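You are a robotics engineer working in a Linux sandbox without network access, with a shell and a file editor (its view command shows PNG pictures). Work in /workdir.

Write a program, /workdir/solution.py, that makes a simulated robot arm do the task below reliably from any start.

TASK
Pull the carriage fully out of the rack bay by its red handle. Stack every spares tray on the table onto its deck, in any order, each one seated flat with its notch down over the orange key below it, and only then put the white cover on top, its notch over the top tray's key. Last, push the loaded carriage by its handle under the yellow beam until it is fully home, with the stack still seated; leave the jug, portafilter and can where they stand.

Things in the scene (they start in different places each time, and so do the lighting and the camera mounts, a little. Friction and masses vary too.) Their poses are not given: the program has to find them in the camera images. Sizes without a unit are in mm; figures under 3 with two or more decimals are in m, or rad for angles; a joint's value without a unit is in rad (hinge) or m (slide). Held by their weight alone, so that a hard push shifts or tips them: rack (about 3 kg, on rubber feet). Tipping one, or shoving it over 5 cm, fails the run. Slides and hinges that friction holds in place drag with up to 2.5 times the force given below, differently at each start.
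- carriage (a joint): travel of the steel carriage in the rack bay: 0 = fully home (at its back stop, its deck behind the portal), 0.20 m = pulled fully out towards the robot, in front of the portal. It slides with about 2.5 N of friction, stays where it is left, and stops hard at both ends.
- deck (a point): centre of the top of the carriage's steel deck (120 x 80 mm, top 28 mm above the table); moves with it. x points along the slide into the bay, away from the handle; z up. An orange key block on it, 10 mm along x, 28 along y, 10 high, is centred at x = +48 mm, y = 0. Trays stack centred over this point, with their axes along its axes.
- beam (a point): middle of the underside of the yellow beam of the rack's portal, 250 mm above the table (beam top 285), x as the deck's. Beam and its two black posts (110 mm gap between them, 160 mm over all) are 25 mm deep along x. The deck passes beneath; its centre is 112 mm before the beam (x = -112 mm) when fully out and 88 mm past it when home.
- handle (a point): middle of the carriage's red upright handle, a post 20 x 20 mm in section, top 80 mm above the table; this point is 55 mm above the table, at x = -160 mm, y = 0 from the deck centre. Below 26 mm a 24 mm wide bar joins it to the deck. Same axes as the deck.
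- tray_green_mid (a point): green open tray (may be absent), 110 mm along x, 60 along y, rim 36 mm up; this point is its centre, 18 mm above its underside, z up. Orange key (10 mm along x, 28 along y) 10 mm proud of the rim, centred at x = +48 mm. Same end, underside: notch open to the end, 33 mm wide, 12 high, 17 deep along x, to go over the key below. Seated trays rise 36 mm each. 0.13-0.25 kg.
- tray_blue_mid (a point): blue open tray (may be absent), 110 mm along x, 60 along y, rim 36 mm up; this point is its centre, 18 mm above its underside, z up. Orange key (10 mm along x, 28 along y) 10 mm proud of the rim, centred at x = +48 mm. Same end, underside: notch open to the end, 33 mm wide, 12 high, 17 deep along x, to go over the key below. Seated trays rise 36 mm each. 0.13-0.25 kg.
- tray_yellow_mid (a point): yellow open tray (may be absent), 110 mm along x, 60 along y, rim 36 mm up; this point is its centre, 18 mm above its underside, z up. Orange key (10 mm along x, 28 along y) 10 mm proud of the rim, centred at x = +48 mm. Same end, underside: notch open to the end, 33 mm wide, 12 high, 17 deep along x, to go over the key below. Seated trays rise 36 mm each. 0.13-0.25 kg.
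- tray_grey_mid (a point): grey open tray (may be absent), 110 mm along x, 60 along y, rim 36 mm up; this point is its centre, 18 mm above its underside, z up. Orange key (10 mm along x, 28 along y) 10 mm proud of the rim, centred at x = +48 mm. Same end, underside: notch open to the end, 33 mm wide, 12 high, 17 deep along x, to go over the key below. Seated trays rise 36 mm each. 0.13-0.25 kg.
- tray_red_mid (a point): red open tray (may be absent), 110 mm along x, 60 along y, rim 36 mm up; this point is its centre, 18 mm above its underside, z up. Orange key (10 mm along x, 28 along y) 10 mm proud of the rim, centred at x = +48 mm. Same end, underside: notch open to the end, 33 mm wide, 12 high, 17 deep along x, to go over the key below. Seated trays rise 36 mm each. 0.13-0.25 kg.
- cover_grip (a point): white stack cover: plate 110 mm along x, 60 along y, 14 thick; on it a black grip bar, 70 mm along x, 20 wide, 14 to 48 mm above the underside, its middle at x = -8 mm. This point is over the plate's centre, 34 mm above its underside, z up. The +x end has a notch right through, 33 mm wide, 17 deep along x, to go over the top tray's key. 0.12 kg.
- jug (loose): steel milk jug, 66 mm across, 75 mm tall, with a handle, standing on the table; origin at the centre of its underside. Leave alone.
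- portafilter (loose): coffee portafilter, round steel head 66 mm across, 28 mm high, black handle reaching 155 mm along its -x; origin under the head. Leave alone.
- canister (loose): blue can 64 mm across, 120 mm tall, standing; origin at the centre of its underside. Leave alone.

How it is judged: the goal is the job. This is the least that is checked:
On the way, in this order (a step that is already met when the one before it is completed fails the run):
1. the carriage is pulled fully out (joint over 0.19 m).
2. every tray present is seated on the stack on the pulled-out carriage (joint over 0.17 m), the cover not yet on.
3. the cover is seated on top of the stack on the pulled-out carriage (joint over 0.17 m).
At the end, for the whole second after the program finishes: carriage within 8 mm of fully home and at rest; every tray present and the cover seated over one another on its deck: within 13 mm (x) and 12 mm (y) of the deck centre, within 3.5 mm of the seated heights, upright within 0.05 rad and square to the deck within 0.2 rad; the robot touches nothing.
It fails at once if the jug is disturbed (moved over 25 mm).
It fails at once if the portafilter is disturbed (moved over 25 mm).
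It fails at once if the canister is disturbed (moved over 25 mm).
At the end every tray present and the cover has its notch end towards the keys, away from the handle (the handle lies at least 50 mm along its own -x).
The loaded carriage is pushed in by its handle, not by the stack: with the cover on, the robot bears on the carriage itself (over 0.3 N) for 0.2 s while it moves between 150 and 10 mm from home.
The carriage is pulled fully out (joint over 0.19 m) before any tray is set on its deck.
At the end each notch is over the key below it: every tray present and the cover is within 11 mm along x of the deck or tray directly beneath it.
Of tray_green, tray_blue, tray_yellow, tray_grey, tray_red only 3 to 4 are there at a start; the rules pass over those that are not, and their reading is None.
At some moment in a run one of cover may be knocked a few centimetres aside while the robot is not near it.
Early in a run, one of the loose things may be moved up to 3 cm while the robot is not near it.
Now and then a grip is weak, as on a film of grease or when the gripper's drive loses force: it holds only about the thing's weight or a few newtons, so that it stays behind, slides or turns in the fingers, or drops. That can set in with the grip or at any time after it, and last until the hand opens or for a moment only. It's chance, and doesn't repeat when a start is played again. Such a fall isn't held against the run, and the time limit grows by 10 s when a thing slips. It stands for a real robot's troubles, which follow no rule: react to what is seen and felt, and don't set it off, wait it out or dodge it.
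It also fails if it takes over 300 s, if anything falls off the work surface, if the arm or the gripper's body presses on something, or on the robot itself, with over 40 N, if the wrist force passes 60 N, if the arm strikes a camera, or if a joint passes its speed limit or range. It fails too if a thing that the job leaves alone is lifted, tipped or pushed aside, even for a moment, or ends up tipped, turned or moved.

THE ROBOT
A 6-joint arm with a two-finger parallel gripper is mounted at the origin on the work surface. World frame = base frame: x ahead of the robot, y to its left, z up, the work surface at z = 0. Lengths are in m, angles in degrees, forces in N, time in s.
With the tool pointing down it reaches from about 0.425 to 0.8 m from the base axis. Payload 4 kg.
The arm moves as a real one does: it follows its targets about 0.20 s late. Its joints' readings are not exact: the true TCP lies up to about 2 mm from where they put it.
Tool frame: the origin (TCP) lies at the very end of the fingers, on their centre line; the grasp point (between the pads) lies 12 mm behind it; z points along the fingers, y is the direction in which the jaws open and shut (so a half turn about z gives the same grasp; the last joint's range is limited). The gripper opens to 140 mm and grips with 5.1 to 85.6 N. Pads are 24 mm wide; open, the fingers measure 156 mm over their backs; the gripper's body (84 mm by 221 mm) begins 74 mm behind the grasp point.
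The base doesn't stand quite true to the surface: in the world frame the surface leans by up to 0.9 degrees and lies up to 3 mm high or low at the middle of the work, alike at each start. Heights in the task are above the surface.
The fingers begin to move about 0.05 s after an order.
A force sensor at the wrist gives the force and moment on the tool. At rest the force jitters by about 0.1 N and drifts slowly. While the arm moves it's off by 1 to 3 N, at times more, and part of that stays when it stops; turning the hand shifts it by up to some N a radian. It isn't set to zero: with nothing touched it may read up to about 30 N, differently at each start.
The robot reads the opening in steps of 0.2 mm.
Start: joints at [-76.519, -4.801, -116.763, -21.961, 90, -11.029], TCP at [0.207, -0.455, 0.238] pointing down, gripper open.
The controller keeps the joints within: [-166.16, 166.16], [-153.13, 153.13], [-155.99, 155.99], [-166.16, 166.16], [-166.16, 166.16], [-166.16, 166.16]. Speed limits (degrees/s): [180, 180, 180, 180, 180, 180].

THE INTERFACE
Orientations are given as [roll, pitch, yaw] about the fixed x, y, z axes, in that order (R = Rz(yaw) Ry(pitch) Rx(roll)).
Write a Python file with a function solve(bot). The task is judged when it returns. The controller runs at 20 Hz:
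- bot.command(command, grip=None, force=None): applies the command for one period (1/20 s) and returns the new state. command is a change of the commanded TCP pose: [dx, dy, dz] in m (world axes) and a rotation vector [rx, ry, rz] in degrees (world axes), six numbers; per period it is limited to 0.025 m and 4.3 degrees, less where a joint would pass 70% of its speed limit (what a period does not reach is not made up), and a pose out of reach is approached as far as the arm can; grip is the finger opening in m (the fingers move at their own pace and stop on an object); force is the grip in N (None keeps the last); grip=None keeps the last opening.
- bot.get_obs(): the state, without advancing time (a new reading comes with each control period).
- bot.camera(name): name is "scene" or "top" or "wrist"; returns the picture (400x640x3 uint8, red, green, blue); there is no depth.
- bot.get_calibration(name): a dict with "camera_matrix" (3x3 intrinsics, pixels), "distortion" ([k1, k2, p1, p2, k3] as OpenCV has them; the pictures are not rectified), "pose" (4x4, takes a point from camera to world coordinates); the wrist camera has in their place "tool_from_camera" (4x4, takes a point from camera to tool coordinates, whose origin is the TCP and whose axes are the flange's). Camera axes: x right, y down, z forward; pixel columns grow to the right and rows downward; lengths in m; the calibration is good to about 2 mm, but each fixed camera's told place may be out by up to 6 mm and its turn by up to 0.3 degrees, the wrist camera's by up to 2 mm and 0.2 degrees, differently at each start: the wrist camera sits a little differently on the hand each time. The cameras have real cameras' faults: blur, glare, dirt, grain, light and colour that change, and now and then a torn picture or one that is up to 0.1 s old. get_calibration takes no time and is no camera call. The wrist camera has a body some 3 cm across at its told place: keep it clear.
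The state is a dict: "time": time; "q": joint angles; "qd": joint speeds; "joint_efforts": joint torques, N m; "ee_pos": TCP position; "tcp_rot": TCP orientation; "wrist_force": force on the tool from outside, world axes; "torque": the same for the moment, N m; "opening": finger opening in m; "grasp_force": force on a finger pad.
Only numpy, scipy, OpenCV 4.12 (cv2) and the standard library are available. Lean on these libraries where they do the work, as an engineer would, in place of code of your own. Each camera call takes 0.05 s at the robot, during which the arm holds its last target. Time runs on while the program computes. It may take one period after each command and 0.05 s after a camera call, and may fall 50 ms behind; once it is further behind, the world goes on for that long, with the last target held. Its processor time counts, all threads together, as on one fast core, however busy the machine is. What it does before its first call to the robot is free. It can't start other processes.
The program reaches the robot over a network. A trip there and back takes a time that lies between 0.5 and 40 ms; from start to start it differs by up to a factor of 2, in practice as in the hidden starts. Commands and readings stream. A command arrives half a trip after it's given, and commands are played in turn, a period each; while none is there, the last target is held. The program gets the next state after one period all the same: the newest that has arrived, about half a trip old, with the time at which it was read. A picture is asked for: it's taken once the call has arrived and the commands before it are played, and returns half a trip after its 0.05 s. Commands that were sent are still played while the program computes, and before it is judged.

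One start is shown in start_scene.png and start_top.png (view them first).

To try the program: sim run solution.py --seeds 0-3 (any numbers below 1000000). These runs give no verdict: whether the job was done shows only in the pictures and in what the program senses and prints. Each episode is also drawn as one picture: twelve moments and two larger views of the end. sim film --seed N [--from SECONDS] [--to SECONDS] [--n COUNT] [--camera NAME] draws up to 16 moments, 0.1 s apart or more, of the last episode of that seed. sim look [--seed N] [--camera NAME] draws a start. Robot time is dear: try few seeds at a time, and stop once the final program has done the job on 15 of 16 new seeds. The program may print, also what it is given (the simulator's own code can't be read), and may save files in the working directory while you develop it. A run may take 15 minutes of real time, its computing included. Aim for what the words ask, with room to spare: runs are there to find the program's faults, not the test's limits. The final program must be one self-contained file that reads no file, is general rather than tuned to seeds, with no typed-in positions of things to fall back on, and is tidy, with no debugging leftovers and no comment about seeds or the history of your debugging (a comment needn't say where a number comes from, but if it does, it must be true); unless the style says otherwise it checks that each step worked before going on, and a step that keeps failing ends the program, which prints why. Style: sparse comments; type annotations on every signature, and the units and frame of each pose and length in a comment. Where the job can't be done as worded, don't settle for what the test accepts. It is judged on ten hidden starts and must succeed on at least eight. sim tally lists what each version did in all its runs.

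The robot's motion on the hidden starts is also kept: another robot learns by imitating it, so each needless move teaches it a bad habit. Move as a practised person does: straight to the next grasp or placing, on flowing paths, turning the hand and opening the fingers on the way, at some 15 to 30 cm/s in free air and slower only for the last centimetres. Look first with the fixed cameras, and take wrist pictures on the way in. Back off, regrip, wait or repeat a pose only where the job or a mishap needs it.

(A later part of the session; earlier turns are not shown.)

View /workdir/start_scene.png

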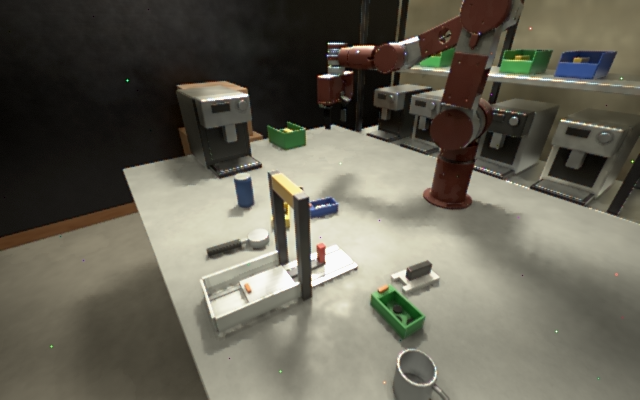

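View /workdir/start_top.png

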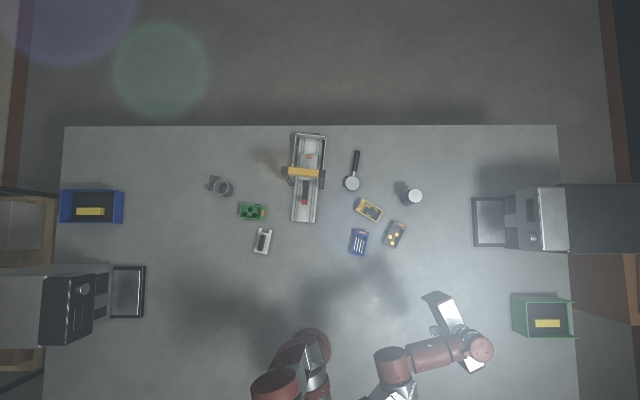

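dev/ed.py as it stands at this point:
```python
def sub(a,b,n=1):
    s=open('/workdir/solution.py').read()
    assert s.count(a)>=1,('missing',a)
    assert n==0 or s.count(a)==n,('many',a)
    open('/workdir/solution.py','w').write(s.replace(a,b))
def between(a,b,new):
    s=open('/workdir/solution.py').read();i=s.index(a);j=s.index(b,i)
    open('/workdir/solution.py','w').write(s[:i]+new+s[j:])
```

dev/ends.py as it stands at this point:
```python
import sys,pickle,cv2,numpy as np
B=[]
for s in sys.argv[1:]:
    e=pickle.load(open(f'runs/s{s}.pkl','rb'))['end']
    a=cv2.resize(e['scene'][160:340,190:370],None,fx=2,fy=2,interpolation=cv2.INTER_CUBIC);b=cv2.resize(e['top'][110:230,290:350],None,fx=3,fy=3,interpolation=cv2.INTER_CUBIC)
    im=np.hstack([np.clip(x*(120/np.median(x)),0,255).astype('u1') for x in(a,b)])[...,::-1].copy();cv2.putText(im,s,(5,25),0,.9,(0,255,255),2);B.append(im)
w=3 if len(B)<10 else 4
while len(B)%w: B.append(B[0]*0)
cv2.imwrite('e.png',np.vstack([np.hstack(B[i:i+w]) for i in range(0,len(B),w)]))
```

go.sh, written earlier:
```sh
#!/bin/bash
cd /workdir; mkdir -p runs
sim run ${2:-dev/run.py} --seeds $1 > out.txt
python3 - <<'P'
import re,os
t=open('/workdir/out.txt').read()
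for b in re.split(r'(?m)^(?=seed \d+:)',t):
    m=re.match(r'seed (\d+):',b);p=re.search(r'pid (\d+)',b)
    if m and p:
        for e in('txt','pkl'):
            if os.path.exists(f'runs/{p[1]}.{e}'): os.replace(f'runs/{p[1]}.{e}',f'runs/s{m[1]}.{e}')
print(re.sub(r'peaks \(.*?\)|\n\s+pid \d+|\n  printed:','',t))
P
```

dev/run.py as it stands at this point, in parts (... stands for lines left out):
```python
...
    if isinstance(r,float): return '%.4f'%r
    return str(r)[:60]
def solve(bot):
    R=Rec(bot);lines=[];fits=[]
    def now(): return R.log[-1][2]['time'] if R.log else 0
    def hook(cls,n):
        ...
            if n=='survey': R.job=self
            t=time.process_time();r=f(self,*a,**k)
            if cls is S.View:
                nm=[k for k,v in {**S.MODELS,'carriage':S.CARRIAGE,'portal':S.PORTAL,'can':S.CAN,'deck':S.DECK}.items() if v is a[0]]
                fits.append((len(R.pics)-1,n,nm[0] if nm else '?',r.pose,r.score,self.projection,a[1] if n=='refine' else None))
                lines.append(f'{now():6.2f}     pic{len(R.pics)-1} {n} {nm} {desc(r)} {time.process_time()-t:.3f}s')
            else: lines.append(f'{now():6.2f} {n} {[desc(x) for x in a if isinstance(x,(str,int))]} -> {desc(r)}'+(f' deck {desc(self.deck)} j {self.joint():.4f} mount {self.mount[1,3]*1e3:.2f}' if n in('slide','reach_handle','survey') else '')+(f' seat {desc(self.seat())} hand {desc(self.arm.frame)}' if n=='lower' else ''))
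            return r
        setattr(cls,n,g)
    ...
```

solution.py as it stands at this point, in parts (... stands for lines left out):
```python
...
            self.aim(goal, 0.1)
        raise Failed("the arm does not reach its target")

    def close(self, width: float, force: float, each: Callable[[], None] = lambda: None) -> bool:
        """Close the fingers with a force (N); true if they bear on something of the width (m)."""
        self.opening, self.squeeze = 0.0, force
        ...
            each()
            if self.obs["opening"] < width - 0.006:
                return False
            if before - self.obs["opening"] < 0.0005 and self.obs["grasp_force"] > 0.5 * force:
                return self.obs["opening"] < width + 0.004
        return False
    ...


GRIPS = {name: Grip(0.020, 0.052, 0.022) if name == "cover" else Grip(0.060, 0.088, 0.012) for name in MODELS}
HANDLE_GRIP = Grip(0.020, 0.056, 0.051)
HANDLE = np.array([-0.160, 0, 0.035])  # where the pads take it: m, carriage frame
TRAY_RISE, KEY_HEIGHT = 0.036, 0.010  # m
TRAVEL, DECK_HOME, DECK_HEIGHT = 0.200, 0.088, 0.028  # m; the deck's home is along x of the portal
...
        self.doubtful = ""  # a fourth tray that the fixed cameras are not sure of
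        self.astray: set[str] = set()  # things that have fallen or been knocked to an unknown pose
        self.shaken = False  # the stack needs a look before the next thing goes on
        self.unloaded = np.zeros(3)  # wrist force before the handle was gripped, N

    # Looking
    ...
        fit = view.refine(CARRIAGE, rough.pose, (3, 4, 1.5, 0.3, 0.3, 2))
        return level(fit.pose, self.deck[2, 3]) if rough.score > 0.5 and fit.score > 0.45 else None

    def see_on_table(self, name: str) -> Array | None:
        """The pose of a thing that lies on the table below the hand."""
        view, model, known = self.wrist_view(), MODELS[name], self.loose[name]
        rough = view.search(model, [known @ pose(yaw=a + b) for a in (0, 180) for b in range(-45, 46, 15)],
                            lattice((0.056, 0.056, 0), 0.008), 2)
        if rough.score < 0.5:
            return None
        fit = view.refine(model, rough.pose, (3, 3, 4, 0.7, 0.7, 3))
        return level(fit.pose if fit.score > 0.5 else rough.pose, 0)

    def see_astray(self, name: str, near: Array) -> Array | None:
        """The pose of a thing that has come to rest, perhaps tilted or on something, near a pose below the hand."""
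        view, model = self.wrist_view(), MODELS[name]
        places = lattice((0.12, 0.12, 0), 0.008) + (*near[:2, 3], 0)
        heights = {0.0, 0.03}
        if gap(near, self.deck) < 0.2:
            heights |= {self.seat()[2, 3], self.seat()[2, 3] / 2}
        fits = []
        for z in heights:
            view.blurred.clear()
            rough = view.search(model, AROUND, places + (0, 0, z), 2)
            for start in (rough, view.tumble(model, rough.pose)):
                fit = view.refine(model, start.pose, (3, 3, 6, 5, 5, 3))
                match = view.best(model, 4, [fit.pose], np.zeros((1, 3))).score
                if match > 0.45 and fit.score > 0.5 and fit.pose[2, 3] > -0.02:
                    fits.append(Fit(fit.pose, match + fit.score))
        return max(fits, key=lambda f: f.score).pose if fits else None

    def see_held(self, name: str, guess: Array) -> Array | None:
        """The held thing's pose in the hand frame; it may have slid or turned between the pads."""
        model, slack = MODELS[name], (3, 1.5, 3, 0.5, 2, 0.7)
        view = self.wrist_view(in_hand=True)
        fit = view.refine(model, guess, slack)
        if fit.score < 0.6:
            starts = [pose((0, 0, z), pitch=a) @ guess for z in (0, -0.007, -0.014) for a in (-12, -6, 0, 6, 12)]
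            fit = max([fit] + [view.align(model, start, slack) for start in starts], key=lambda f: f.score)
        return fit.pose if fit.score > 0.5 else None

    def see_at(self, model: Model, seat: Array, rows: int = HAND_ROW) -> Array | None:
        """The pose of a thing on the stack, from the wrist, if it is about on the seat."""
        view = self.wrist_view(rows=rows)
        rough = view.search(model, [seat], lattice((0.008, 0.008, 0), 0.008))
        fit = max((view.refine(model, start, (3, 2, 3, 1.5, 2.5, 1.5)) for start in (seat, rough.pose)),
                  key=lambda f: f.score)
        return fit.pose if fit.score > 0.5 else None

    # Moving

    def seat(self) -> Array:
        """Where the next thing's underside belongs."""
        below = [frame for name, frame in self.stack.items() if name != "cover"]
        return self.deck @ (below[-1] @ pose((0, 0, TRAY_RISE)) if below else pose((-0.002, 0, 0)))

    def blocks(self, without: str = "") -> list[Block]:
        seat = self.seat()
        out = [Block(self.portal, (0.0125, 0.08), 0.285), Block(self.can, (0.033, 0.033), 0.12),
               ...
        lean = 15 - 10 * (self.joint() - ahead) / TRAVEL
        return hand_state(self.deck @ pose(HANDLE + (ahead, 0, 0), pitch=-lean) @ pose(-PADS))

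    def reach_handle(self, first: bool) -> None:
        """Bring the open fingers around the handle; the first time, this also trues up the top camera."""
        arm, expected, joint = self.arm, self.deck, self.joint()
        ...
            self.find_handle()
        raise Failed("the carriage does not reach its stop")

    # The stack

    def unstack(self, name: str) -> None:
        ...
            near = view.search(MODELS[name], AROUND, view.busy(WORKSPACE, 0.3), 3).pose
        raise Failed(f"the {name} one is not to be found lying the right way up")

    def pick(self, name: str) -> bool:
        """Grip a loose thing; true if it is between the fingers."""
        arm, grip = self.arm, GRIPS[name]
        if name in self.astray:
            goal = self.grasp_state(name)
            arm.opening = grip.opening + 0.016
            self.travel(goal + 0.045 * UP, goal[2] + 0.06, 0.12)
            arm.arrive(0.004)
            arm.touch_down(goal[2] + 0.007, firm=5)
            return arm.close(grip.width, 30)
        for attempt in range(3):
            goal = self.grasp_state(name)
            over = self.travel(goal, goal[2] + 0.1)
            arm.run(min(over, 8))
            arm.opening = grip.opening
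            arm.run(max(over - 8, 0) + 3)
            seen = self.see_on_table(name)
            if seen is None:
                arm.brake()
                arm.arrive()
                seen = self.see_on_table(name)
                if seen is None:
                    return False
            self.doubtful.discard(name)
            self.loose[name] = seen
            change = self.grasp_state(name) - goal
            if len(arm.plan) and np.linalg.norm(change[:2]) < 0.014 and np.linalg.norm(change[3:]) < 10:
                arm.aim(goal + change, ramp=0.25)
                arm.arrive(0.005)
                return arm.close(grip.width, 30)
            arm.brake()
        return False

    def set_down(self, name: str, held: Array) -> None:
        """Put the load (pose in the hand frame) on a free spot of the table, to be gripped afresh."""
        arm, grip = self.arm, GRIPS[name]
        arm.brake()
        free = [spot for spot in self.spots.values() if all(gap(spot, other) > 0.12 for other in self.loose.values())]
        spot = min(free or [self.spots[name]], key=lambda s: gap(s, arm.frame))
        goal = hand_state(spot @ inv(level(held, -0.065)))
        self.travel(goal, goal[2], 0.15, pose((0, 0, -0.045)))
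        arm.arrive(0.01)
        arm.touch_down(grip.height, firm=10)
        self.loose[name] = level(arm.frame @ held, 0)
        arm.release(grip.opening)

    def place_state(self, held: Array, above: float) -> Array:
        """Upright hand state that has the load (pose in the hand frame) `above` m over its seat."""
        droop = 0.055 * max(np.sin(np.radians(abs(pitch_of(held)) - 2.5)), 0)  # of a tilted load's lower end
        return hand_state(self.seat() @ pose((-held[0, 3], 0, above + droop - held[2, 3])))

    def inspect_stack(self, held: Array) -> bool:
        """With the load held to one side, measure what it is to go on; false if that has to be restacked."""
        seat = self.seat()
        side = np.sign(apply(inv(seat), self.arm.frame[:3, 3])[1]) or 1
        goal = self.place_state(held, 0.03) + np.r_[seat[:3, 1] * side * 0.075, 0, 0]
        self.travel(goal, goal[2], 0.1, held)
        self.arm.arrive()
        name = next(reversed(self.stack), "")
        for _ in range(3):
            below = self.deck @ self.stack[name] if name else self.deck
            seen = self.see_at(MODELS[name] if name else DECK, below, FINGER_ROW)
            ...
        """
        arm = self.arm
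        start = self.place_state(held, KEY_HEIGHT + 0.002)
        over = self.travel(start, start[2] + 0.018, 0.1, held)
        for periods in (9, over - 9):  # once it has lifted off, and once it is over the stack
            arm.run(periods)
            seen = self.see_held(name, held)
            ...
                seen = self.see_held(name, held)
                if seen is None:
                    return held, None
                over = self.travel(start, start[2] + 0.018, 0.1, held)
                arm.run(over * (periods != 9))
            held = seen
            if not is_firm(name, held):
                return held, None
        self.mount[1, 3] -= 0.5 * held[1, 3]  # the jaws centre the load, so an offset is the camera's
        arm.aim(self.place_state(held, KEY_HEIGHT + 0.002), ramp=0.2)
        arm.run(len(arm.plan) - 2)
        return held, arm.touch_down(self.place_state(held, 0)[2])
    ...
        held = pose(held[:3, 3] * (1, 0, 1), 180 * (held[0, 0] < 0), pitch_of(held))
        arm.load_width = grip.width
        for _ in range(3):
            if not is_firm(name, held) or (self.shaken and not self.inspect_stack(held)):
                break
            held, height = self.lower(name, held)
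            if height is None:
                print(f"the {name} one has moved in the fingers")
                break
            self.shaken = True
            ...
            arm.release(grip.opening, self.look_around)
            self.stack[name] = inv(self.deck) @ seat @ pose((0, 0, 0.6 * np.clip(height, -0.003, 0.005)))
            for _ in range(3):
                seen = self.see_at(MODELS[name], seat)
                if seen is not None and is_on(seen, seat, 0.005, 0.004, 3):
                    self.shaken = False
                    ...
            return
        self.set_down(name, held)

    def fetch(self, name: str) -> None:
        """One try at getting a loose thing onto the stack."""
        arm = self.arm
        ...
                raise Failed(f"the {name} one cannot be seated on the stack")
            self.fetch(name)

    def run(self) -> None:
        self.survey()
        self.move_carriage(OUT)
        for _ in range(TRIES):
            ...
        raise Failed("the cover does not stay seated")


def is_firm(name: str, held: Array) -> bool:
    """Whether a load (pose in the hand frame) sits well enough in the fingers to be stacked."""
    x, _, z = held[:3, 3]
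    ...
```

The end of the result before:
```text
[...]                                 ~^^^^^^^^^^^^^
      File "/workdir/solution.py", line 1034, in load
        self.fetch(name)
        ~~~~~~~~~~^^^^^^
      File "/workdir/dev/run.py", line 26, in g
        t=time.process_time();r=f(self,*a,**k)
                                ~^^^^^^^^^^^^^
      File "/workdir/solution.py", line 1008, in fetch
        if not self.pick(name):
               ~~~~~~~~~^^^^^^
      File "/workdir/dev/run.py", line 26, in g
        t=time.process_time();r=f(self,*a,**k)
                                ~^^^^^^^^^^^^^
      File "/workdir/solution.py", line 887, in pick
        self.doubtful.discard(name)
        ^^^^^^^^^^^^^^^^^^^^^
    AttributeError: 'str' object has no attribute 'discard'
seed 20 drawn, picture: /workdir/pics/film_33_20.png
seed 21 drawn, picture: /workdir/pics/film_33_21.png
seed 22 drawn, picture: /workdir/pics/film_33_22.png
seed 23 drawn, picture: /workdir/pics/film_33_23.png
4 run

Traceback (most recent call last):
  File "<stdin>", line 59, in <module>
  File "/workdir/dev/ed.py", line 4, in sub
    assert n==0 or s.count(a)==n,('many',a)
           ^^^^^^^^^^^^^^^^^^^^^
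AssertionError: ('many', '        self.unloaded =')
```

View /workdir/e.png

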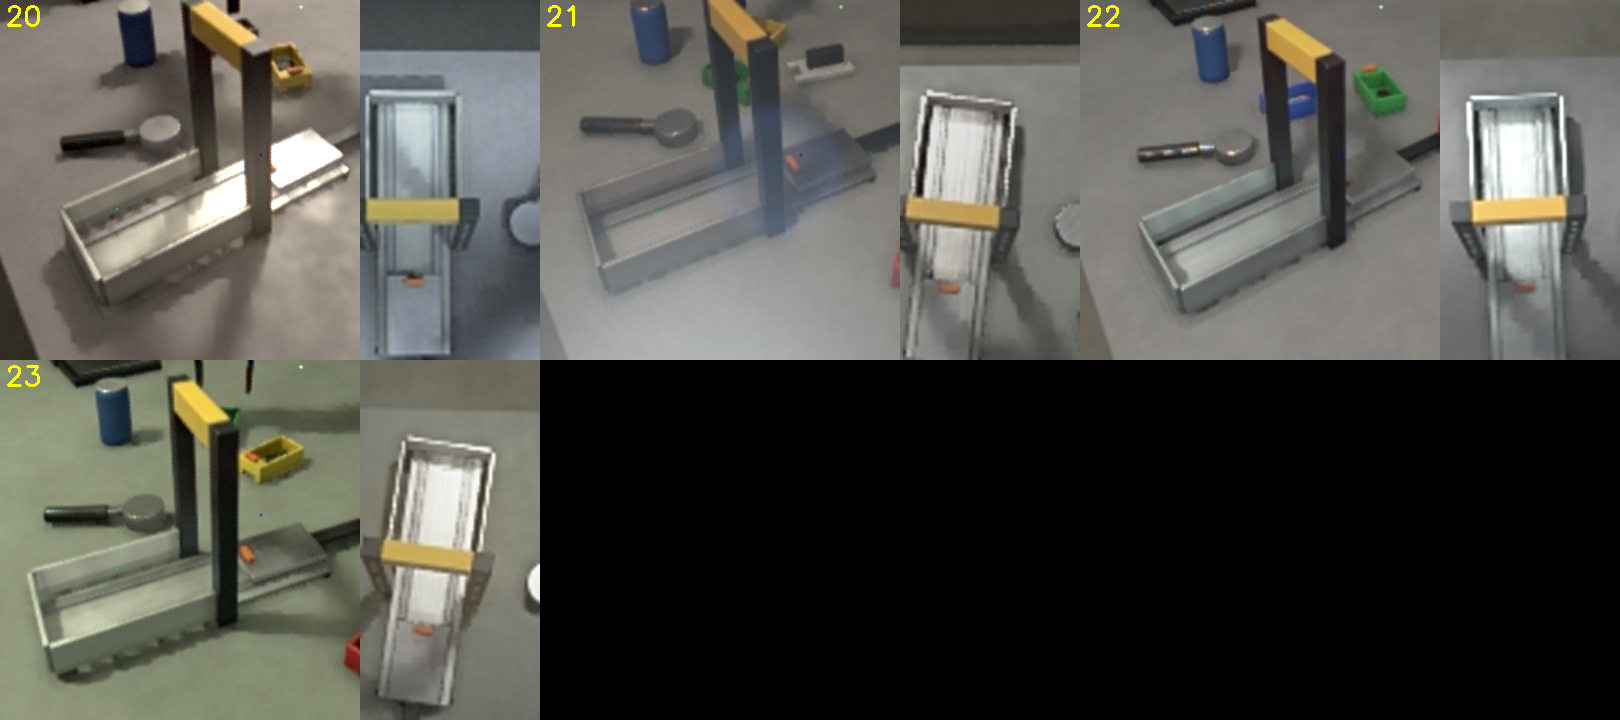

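```bash
cd /workdir; cat > dev/e2.py <<'E'
import sys;sys.path.insert(0,'dev')
from ed import *
sub('''        self.unloaded = np.zeros''','''        self.track: list[Array] = []  # where the grasp point has been while it moved the handle, m
        self.unloaded = np.zeros''')
between("    def see_on_table","    # Moving",'''    def see_on_table(self, name: str) -> Array | None:
        """The pose of a thing that lies on the table below the hand."""
        view, model, known = self.wrist_view(), MODELS[name], self.loose[name]
        rough = view.search(model, [known @ pose(yaw=a + b) for a in (0, 180) for b in range(-45, 46, 15)],
                            lattice((0.056, 0.056, 0), 0.008), 2)
        if rough.score < 0.5:
            return known if view.dark else None
        fit = view.refine(model, rough.pose, (3, 3, 4, 0.7, 0.7, 3))
        return level(fit.pose if fit.score > 0.5 else rough.pose, 0)

    def see_astray(self, name: str, near: Array) -> Array | None:
        """The pose of a thing that has come to rest, perhaps tilted or on something, near a pose below the hand."""
        view, model, top = self.wrist_view(), MODELS[name], self.seat()[2, 3]
        places = lattice((0.12, 0.12, 0), 0.008) + (*near[:2, 3], 0)
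        best = Fit(near, 0.0)
        for z in (top, 0, 0.03, top / 2) if gap(near, self.deck) < 0.16 else (0, 0.03):
            view.blurred.clear()
            rough = view.search(model, AROUND, places + (0, 0, z), 2)
            for tilted in (False, True):
                start = view.tumble(model, rough.pose) if tilted else rough
                fit = view.refine(model, start.pose, (3, 3, 6, 5, 5, 3))
                match = view.best(model, 4, [fit.pose], np.zeros((1, 3))).score
                if match > 0.45 and fit.score > 0.5 and fit.pose[2, 3] > -0.02 and match + fit.score > best.score:
                    best = Fit(fit.pose, match + fit.score)
                if best.score > 1.5:
                    return best.pose
        return best.pose if best.score else None

    def see_held(self, name: str, guess: Array) -> Array | None:
        """The held thing's pose in the hand frame; it may have slid or turned between the pads."""
        model, slack = BETWEEN_FINGERS[name], (3, 1.5, 3, 0.5, 2, 0.7)
        for _ in range(2):
            view = self.wrist_view(in_hand=True)
            fit = view.refine(model, guess, slack)
            if fit.score < 0.58:
                starts = [pose((0, 0, z), pitch=a) @ guess for z in (0, -0.007, -0.014) for a in (-12, -6, 0, 6, 12)]
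                moved = max((view.align(model, start, slack) for start in starts), key=lambda f: f.score)
                fit = moved if moved.score > fit.score + 0.1 else fit
            if fit.score > 0.5:
                self.mount[1, 3] -= 0.6 * fit.pose[1, 3]  # the jaws centre the load, so an offset is the camera's
                sag = fit.pose[2, 3] - guess[2, 3]
                return pose((0, 0, -0.4 * sag * (abs(sag) < 0.006))) @ fit.pose  # a small one is partly noise
            self.arm.brake()
        return guess if view.dark else None

    def see_at(self, model: Model, seat: Array, rows: int = HAND_ROW) -> Array | None:
        """The pose of a thing on the stack, from the wrist, if it is about on the seat."""
        view = self.wrist_view(rows=rows)
        rough = view.search(model, [seat], lattice((0.008, 0.008, 0), 0.008))
        near, far = (view.refine(model, start, (3, 2, 2, 1.2, 2.5, 1.5)) for start in (seat, rough.pose))
        fit = far if far.score > near.score + 0.08 else near
        return fit.pose if fit.score > 0.5 else seat if view.dark else None

''')
between("    def reach_handle","    # The stack",'''    def see_rack(self) -> None:
        """Refine the rack's pose from the wrist, keeping the carriage's travel as the top camera gave it."""
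        seen = self.see_carriage(0.024)
        if seen is not None:
            self.portal, self.deck = seen @ inv(self.deck) @ self.portal, seen

    def find_handle(self) -> None:
        """Bring the open fingers around the handle for the first time, and true up the top camera on it."""
        arm, expected = self.arm, apply(self.deck, HANDLE)
        arm.opening = HANDLE_OPENING
        short = np.r_[self.deck[:3, :3] @ (-0.03, 0, 0.03), 0, 0]  # well clear of the beam
        arm.run(self.travel(self.handle_state() + short, self.deck[2, 3] + 0.1, 0.14) + 2)
        self.see_rack()
        arm.aim(self.handle_state(), 0.12)
        arm.run(len(arm.plan) + 3)
        self.see_rack()
        arm.aim(self.handle_state(), ramp=0.1)
        error = pose(apply(self.deck, HANDLE) - expected)
        self.fixed["top"]["pose"], self.can = error @ self.fixed["top"]["pose"], error @ self.can
        self.loose = {name: error @ frame for name, frame in self.loose.items()}
        self.spots = dict(self.loose)

    def regain_handle(self) -> None:
        """After a slip, look for the handle, drawing back along the slide if it is out of sight."""
        arm = self.arm
        for attempt in range(TRIES):
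            arm.arrive()
            seen = self.see_carriage(0.08)
            if seen is not None:
                self.deck = seen
                arm.aim(self.handle_state(), 0.12)
                arm.arrive()
                return
            back = max(self.joint() - TRAVEL, -0.05)
            arm.aim(self.handle_state(back) + 0.03 * min(attempt + 1, 2) * UP, 0.15)
        raise Failed("the wrist camera does not show the handle")

    def comply(self) -> None:
        """Across the slide, let the target follow the hand and give way to the force like a soft spring."""
        arm, axis = self.arm, self.deck[:3, 0]
        error = arm.obs["ee_pos"] - arm.target[:3] + 0.0005 * (arm.force - self.unloaded)
        arm.add(np.r_[0.12 * (error - axis * (axis @ error)), 0, 0][None])

    def slide(self, sense: int) -> bool:
        """Grip the handle, move the carriage OUT or HOME, and let go; true if it has reached the stop."""
        arm, axis = self.arm, self.deck[:3, 0]
        self.unloaded = arm.force
        holding = arm.close(HANDLE_WIDTH, 25)
        distance = max(self.joint() if sense == HOME else TRAVEL - self.joint(), 0)
        brisk = stroke(np.array([max(distance - 0.002, 0)]), distance / (0.12 if sense == HOME else 0.16), 0.5)[:, 0]
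        steps = np.r_[brisk, np.zeros(26)]
        steps[len(brisk) // 2:] = np.maximum(steps[len(brisk) // 2:], 0.015 * PERIOD)  # creep up to the stop
        arm.add(np.diff([self.handle_state(sense * s) for s in np.r_[0, np.cumsum(steps)]], axis=0))
        start, drags, stopped, moved = apply(arm.frame, PADS), [6.0] * 4, False, 0.0  # m, N
        while holding and not stopped and len(arm.plan) > 1:
            self.comply()
            arm.step()
            holding = arm.obs["opening"] > HANDLE_WIDTH - 0.003 and not arm.weak
            moved = sense * axis @ (apply(arm.frame, PADS) - start)
            drag = -sense * axis @ (arm.force - self.unloaded)
            stopped = drag > 18 or (moved > distance - 0.012 and drag > np.median(drags[-10:]) + 3.5)
            if holding and moved > 0.005:
                drags.append(drag)
                self.track.append(apply(arm.frame, PADS))
        arm.halt()
        arm.release(HANDLE_OPENING)
        self.deck = pose(axis * sense * moved) @ self.deck
        seen = self.see_carriage(0.024) if holding else None
        self.deck = self.deck if seen is None else seen
        end = 0.0 if sense == HOME else TRAVEL
        if not holding or sense * (end - self.joint()) < (-0.007 if stopped else 0.008):
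            return False
        track = np.array(self.track).reshape(-1, 3)
        if len(track) > 15:  # the jaws centre on the handle, so their track gives the slide's line best
            slope, cross = np.polyfit(track[:, 0], track[:, 1], 1)
            x, _, z = apply(self.deck, HANDLE)
            self.deck = pose((x, slope * x + cross, z), np.degrees(np.arctan(slope))) @ pose(-HANDLE)
        self.portal = self.deck @ pose((end - DECK_HOME, 0, -DECK_HEIGHT))
        return True

    def move_carriage(self, sense: int) -> None:
        """With the fingers around the handle, take the carriage to a stop."""
        self.track = []
        for _ in range(TRIES):
            if self.slide(sense):
                return
            print("the grip on the handle failed; taking it again")
            self.regain_handle()
        raise Failed("the carriage does not reach its stop")

''')
sub("HANDLE_GRIP = Grip(0.020, 0.056, 0.051)\n","HANDLE_WIDTH, HANDLE_OPENING = 0.020, 0.056  # m\n")
sub("force: float, each: Callable[[], None] = lambda: None) -> bool:","force: float) -> bool:")
sub("            each()\n","")
sub('''self.obs["grasp_force"] > 0.5 * force:''','''not self.weak:''')
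between("    def pick(","    def place_state",'''    def pick(self, name: str) -> bool:
        """Grip a loose thing; true if it is between the fingers."""
        arm, grip, goal = self.arm, GRIPS[name], self.grasp_state(name)
        if name in self.astray:  # it may be leaning on something, so the fingers feel their way down
            arm.opening = grip.opening + 0.016
            self.travel(goal + 0.035 * UP, goal[2] + 0.06, 0.12)
            arm.arrive(0.01)
            arm.touch_down(goal[2] + 0.004, firm=5)
            return arm.close(grip.width, 30)
        if np.linalg.norm(goal - arm.goal) < 0.001:
            return arm.close(grip.width, 30)
        for hover in (0.1, 0.06, 0.06):  # m above the grasp
            over = self.travel(goal, goal[2] + hover)
            arm.run(min(over, 8))
            arm.opening = grip.opening
            arm.run(max(over - 8, 0) + 2 * (hover > 0.06))
            seen = self.see_on_table(name)
            if seen is None:
                arm.brake()
                arm.arrive()
                seen = self.see_on_table(name)
                if seen is None:
                    return False
            self.loose[name] = seen
            goal = self.grasp_state(name)
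            change = goal - arm.goal
            if np.linalg.norm(change[:2]) < 0.014 and np.linalg.norm(change[3:]) < 10:
                arm.aim(goal, 0.17, 0.25)
                arm.arrive(0.005)
                return arm.close(grip.width, 30)
            arm.brake()
        return False

    def set_down(self, name: str, held: Array) -> None:
        """Put the load (pose in the hand frame) on a free spot of the table, to be gripped afresh."""
        arm, grip = self.arm, GRIPS[name]
        if is_firm(name, held) and arm.frame[2, 3] < grip.height + 0.008:  # it is still on the table
            self.loose[name] = level(arm.frame @ held, 0)
            arm.halt()
            arm.release(grip.opening)
            arm.aim(self.grasp_state(name), 0.1, 0.2)
            arm.arrive(0.004)
            return
        arm.brake()
        free = [spot for spot in self.spots.values() if all(gap(spot, other) > 0.12 for other in self.loose.values())]
        spot = min(free or [self.spots[name]], key=lambda s: gap(s, arm.frame))
        goal = hand_state(spot @ inv(level(held, -0.055)))
        self.travel(goal, goal[2] + 0.02, 0.15, pose((0, 0, -0.045)))
        arm.arrive(0.01)
        arm.touch_down(grip.height, firm=10)
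        self.loose[name] = level(arm.frame @ held, 0)
        arm.release(grip.opening)

''')
sub("    def inspect_stack(self, held: Array) -> bool:","    def inspect_stack(self, load: str, held: Array) -> bool:")
sub("        name = next(reversed(self.stack), \"\")\n","        self.see_held(load, held)\n        name = next(reversed(self.stack), \"\")\n")
sub("self.inspect_stack(held)","self.inspect_stack(name, held)")
between("        over = self.travel(start, start[2] + 0.018, 0.1, held)\n        for periods","        arm.aim(self.place_state(held, KEY",'''        for _ in range(self.travel(start, start[2] + 0.018, 0.1, held)):
            arm.step()
            if arm.weak and gap(arm.frame, self.deck) > 0.13:
                return held, None
        seen = self.see_held(name, held)
        if seen is None or not is_firm(name, seen):
            return held if seen is None else seen, None
        held = seen
''')
sub("KEY_HEIGHT + 0.002), ramp=0.2)","KEY_HEIGHT + 0.002), 0.1, 0.2)")
sub('''print(f"the {name} one has moved in the fingers")''','''print(f"the grip on the {name} one is not sound")''')
sub("seen = self.see_at(MODELS[name], seat)","seen = self.see_at(BETWEEN_FINGERS[name], seat)")
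between("    def fetch(","    def load(",'''    def is_there(self, name: str) -> bool:
        """Look at a doubtful tray from a safe height."""
        goal = hand_state(level(self.loose[name], 0.135))
        self.travel(goal, goal[2])
        self.arm.arrive(0.01)
        return any(self.see_on_table(name) is not None for _ in range(2))

    def fetch(self, name: str) -> None:
        """One try at getting a loose thing onto the stack."""
        arm = self.arm
        if name == self.doubtful:
            self.doubtful = ""
            if not self.is_there(name):
                del self.loose[name], self.spots[name]
                return
        if name in self.astray:
            self.locate(name)
            if (name != "cover" or len(self.loose) == 1) and is_on(self.loose[name], self.seat(), 0.005, 0.003, 3):
                self.stack[name] = inv(self.deck) @ level(self.loose.pop(name), self.seat()[2, 3])
                self.astray.discard(name)
                self.shaken = False
                return
            if self.loose[name][2, 3] == 0 and gap(self.loose[name], self.deck) > 0.16:
                self.astray.discard(name)
        if not self.pick(name):
            print(f"missed the {name} one")
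            arm.release(GRIPS[name].opening)
            self.astray.add(name)
            return
        self.astray.discard(name)
        try:
            self.stack_held(name)
        except Dropped:
            print(f"the {name} one has slipped out of the fingers")
            self.loose[name] = level(arm.frame, 0)
            self.astray.add(name)
            arm.brake()
            arm.release(GRIPS[name].opening)

''')
between("    def run(self) -> None:\n        self.survey()","def is_firm",'''    def push_home(self) -> None:
        """Go to the handle and, if the cover is still seated, push the carriage home."""
        self.arm.opening = HANDLE_OPENING
        self.travel(self.handle_state(), self.deck[2, 3] + 0.08)
        self.arm.arrive(0.005)
        self.check_cover()
        if not self.loose:
            self.move_carriage(HOME)

    def run(self) -> None:
        self.survey()
        self.find_handle()
        self.move_carriage(OUT)
        for _ in range(TRIES):
            self.load()
            if self.joint() > 0.004:
                self.push_home()
            self.check_cover()
            if not self.loose:
                return
        raise Failed("the cover does not stay seated")


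''')
s=open('dev/run.py').read().replace("'reach_handle'","'find_handle'").replace("'deck':S.DECK}.items() if v is a[0]]","'deck':S.DECK}.items() if v is a[0]] or ['cover']")
s=s.replace("    R=Rec(bot);","    R=(globals().get('WRAP') or Rec)(bot);")
open('dev/run.py','w').write(s)
E
python3 dev/e2.py && python3 -c "import solution" && grep -c "" solution.py && ! grep -n "HANDLE_GRIP\|reach_handle\|doubtful.discard" solution.py && dev/go.sh 20-23 dev/inject.py && python3 dev/ends.py 20 21 22 23
```

View /workdir/e.png

```text
1089
seed 20: ran (72.15 s, 2.95 s of it while the program computed)
  : {'wrist_N': 20.8, 'joint_speed': 0.56}
    INJECT 1 5.5 {'k': 16, 'len': 12, 'gap': 0.001, 'grease': 1}
    6.4 the grip on the handle failed; taking it again
    INJECT 3 15.8 {'d': 0.2, 'len': 5, 'gap': 0.003}
    15.9 the grip on the grey one is not sound
    16.2 the grey one has slipped out of the fingers
    INJECT 5 28.8 {'d': 0.07, 'len': 5, 'gap': 0.003}
    29.1 the grip on the yellow one is not sound
    29.4 the yellow one has slipped out of the fingers
    INJECT 7 42.0 {'d': 0.004, 'len': 5, 'gap': 0.003}
    42.4 the red one landed 14 mm too high
    44.4 the grip on the red one is not sound
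    INJECT 8 50.8 {'d': 0.12, 'len': 5, 'gap': 0.003}
    51.3 the red one has slipped out of the fingers
    57.3 missed the red one
    63.7 missed the red one
    70.2 missed the red one
    70.5 stopped: the red one cannot be seated on the stack
seed 21: ran (63.28 s, 2.55 s of it while the program computed)
  : {'wrist_N': 19.17, 'joint_speed': 0.52}
    INJECT 1 5.5 {'k': 16, 'len': 12, 'gap': 0.001, 'grease': 1}
    6.4 the grip on the handle failed; taking it again
    INJECT 3 14.9 {'d': 0.2, 'len': 5, 'gap': 0.003}
    15.0 the grip on the yellow one is not sound
    15.4 the yellow one has slipped out of the fingers
    INJECT 5 28.2 {'d': 0.07, 'len': 5, 'gap': 0.003}
    28.7 the green one has slipped out of the fingers
    35.8 missed the green one
    45.3 the grip on the green one is not sound
    INJECT 7 45.5 {'d': 0.004, 'len': 5, 'gap': 0.003}
    INJECT 8 55.2 {'d': 0.12, 'len': 5, 'gap': 0.003}
    55.7 the green one has slipped out of the fingers
    61.4 missed the green one
    61.7 stopped: the green one cannot be seated on the stack
seed 22: ran (53.99 s, 1.96 s of it while the program computed)
  : {'wrist_N': 22.01, 'joint_speed': 0.32}
    INJECT 1 5.5 {'k': 16, 'len': 12, 'gap': 0.001, 'grease': 1}
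    6.3 the grip on the handle failed; taking it again
    INJECT 3 15.1 {'d': 0.2, 'len': 5, 'gap': 0.003}
    15.2 the grip on the red one is not sound
    15.6 the red one has slipped out of the fingers
    INJECT 5 27.9 {'d': 0.07, 'len': 5, 'gap': 0.003}
    28.2 the grip on the grey one is not sound
    28.5 the grey one has slipped out of the fingers
    INJECT 7 41.3 {'d': 0.004, 'len': 5, 'gap': 0.003}
    41.7 the blue one landed 10 mm too high
    43.7 the grip on the blue one is not sound
    INJECT 8 49.9 {'d': 0.12, 'len': 5, 'gap': 0.003}
    50.4 the blue one has slipped out of the fingers
    51.7 stopped: there is no room to grip the blue one
seed 23: ran (17.67 s, 0.96 s of it while the program computed)
  : {'wrist_N': 12.74, 'joint_speed': 0.37}
    /workdir/solution.py:713: RuntimeWarning: invalid value encountered in scalar power
      return out + [Block(level(frame, 0), (0.059, 0.034), frame[2, 3] + 0.05 + 0.055 * (1 - frame[2, 2] ** 2) ** 0.5)
    INJECT 1 5.5 {'k': 16, 'len': 12, 'gap': 0.001, 'grease': 1}
    6.4 the grip on the handle failed; taking it again
    14.3 the green one has slipped out of the fingers
    15.7 stopped: there is no clear way for the hand
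seed 20 drawn, picture: /workdir/pics/film_37_20.png
seed 21 drawn, picture: /workdir/pics/film_37_21.png
seed 22 drawn, picture: /workdir/pics/film_37_22.png
seed 23 drawn, picture: /workdir/pics/film_37_23.png
4 run
```

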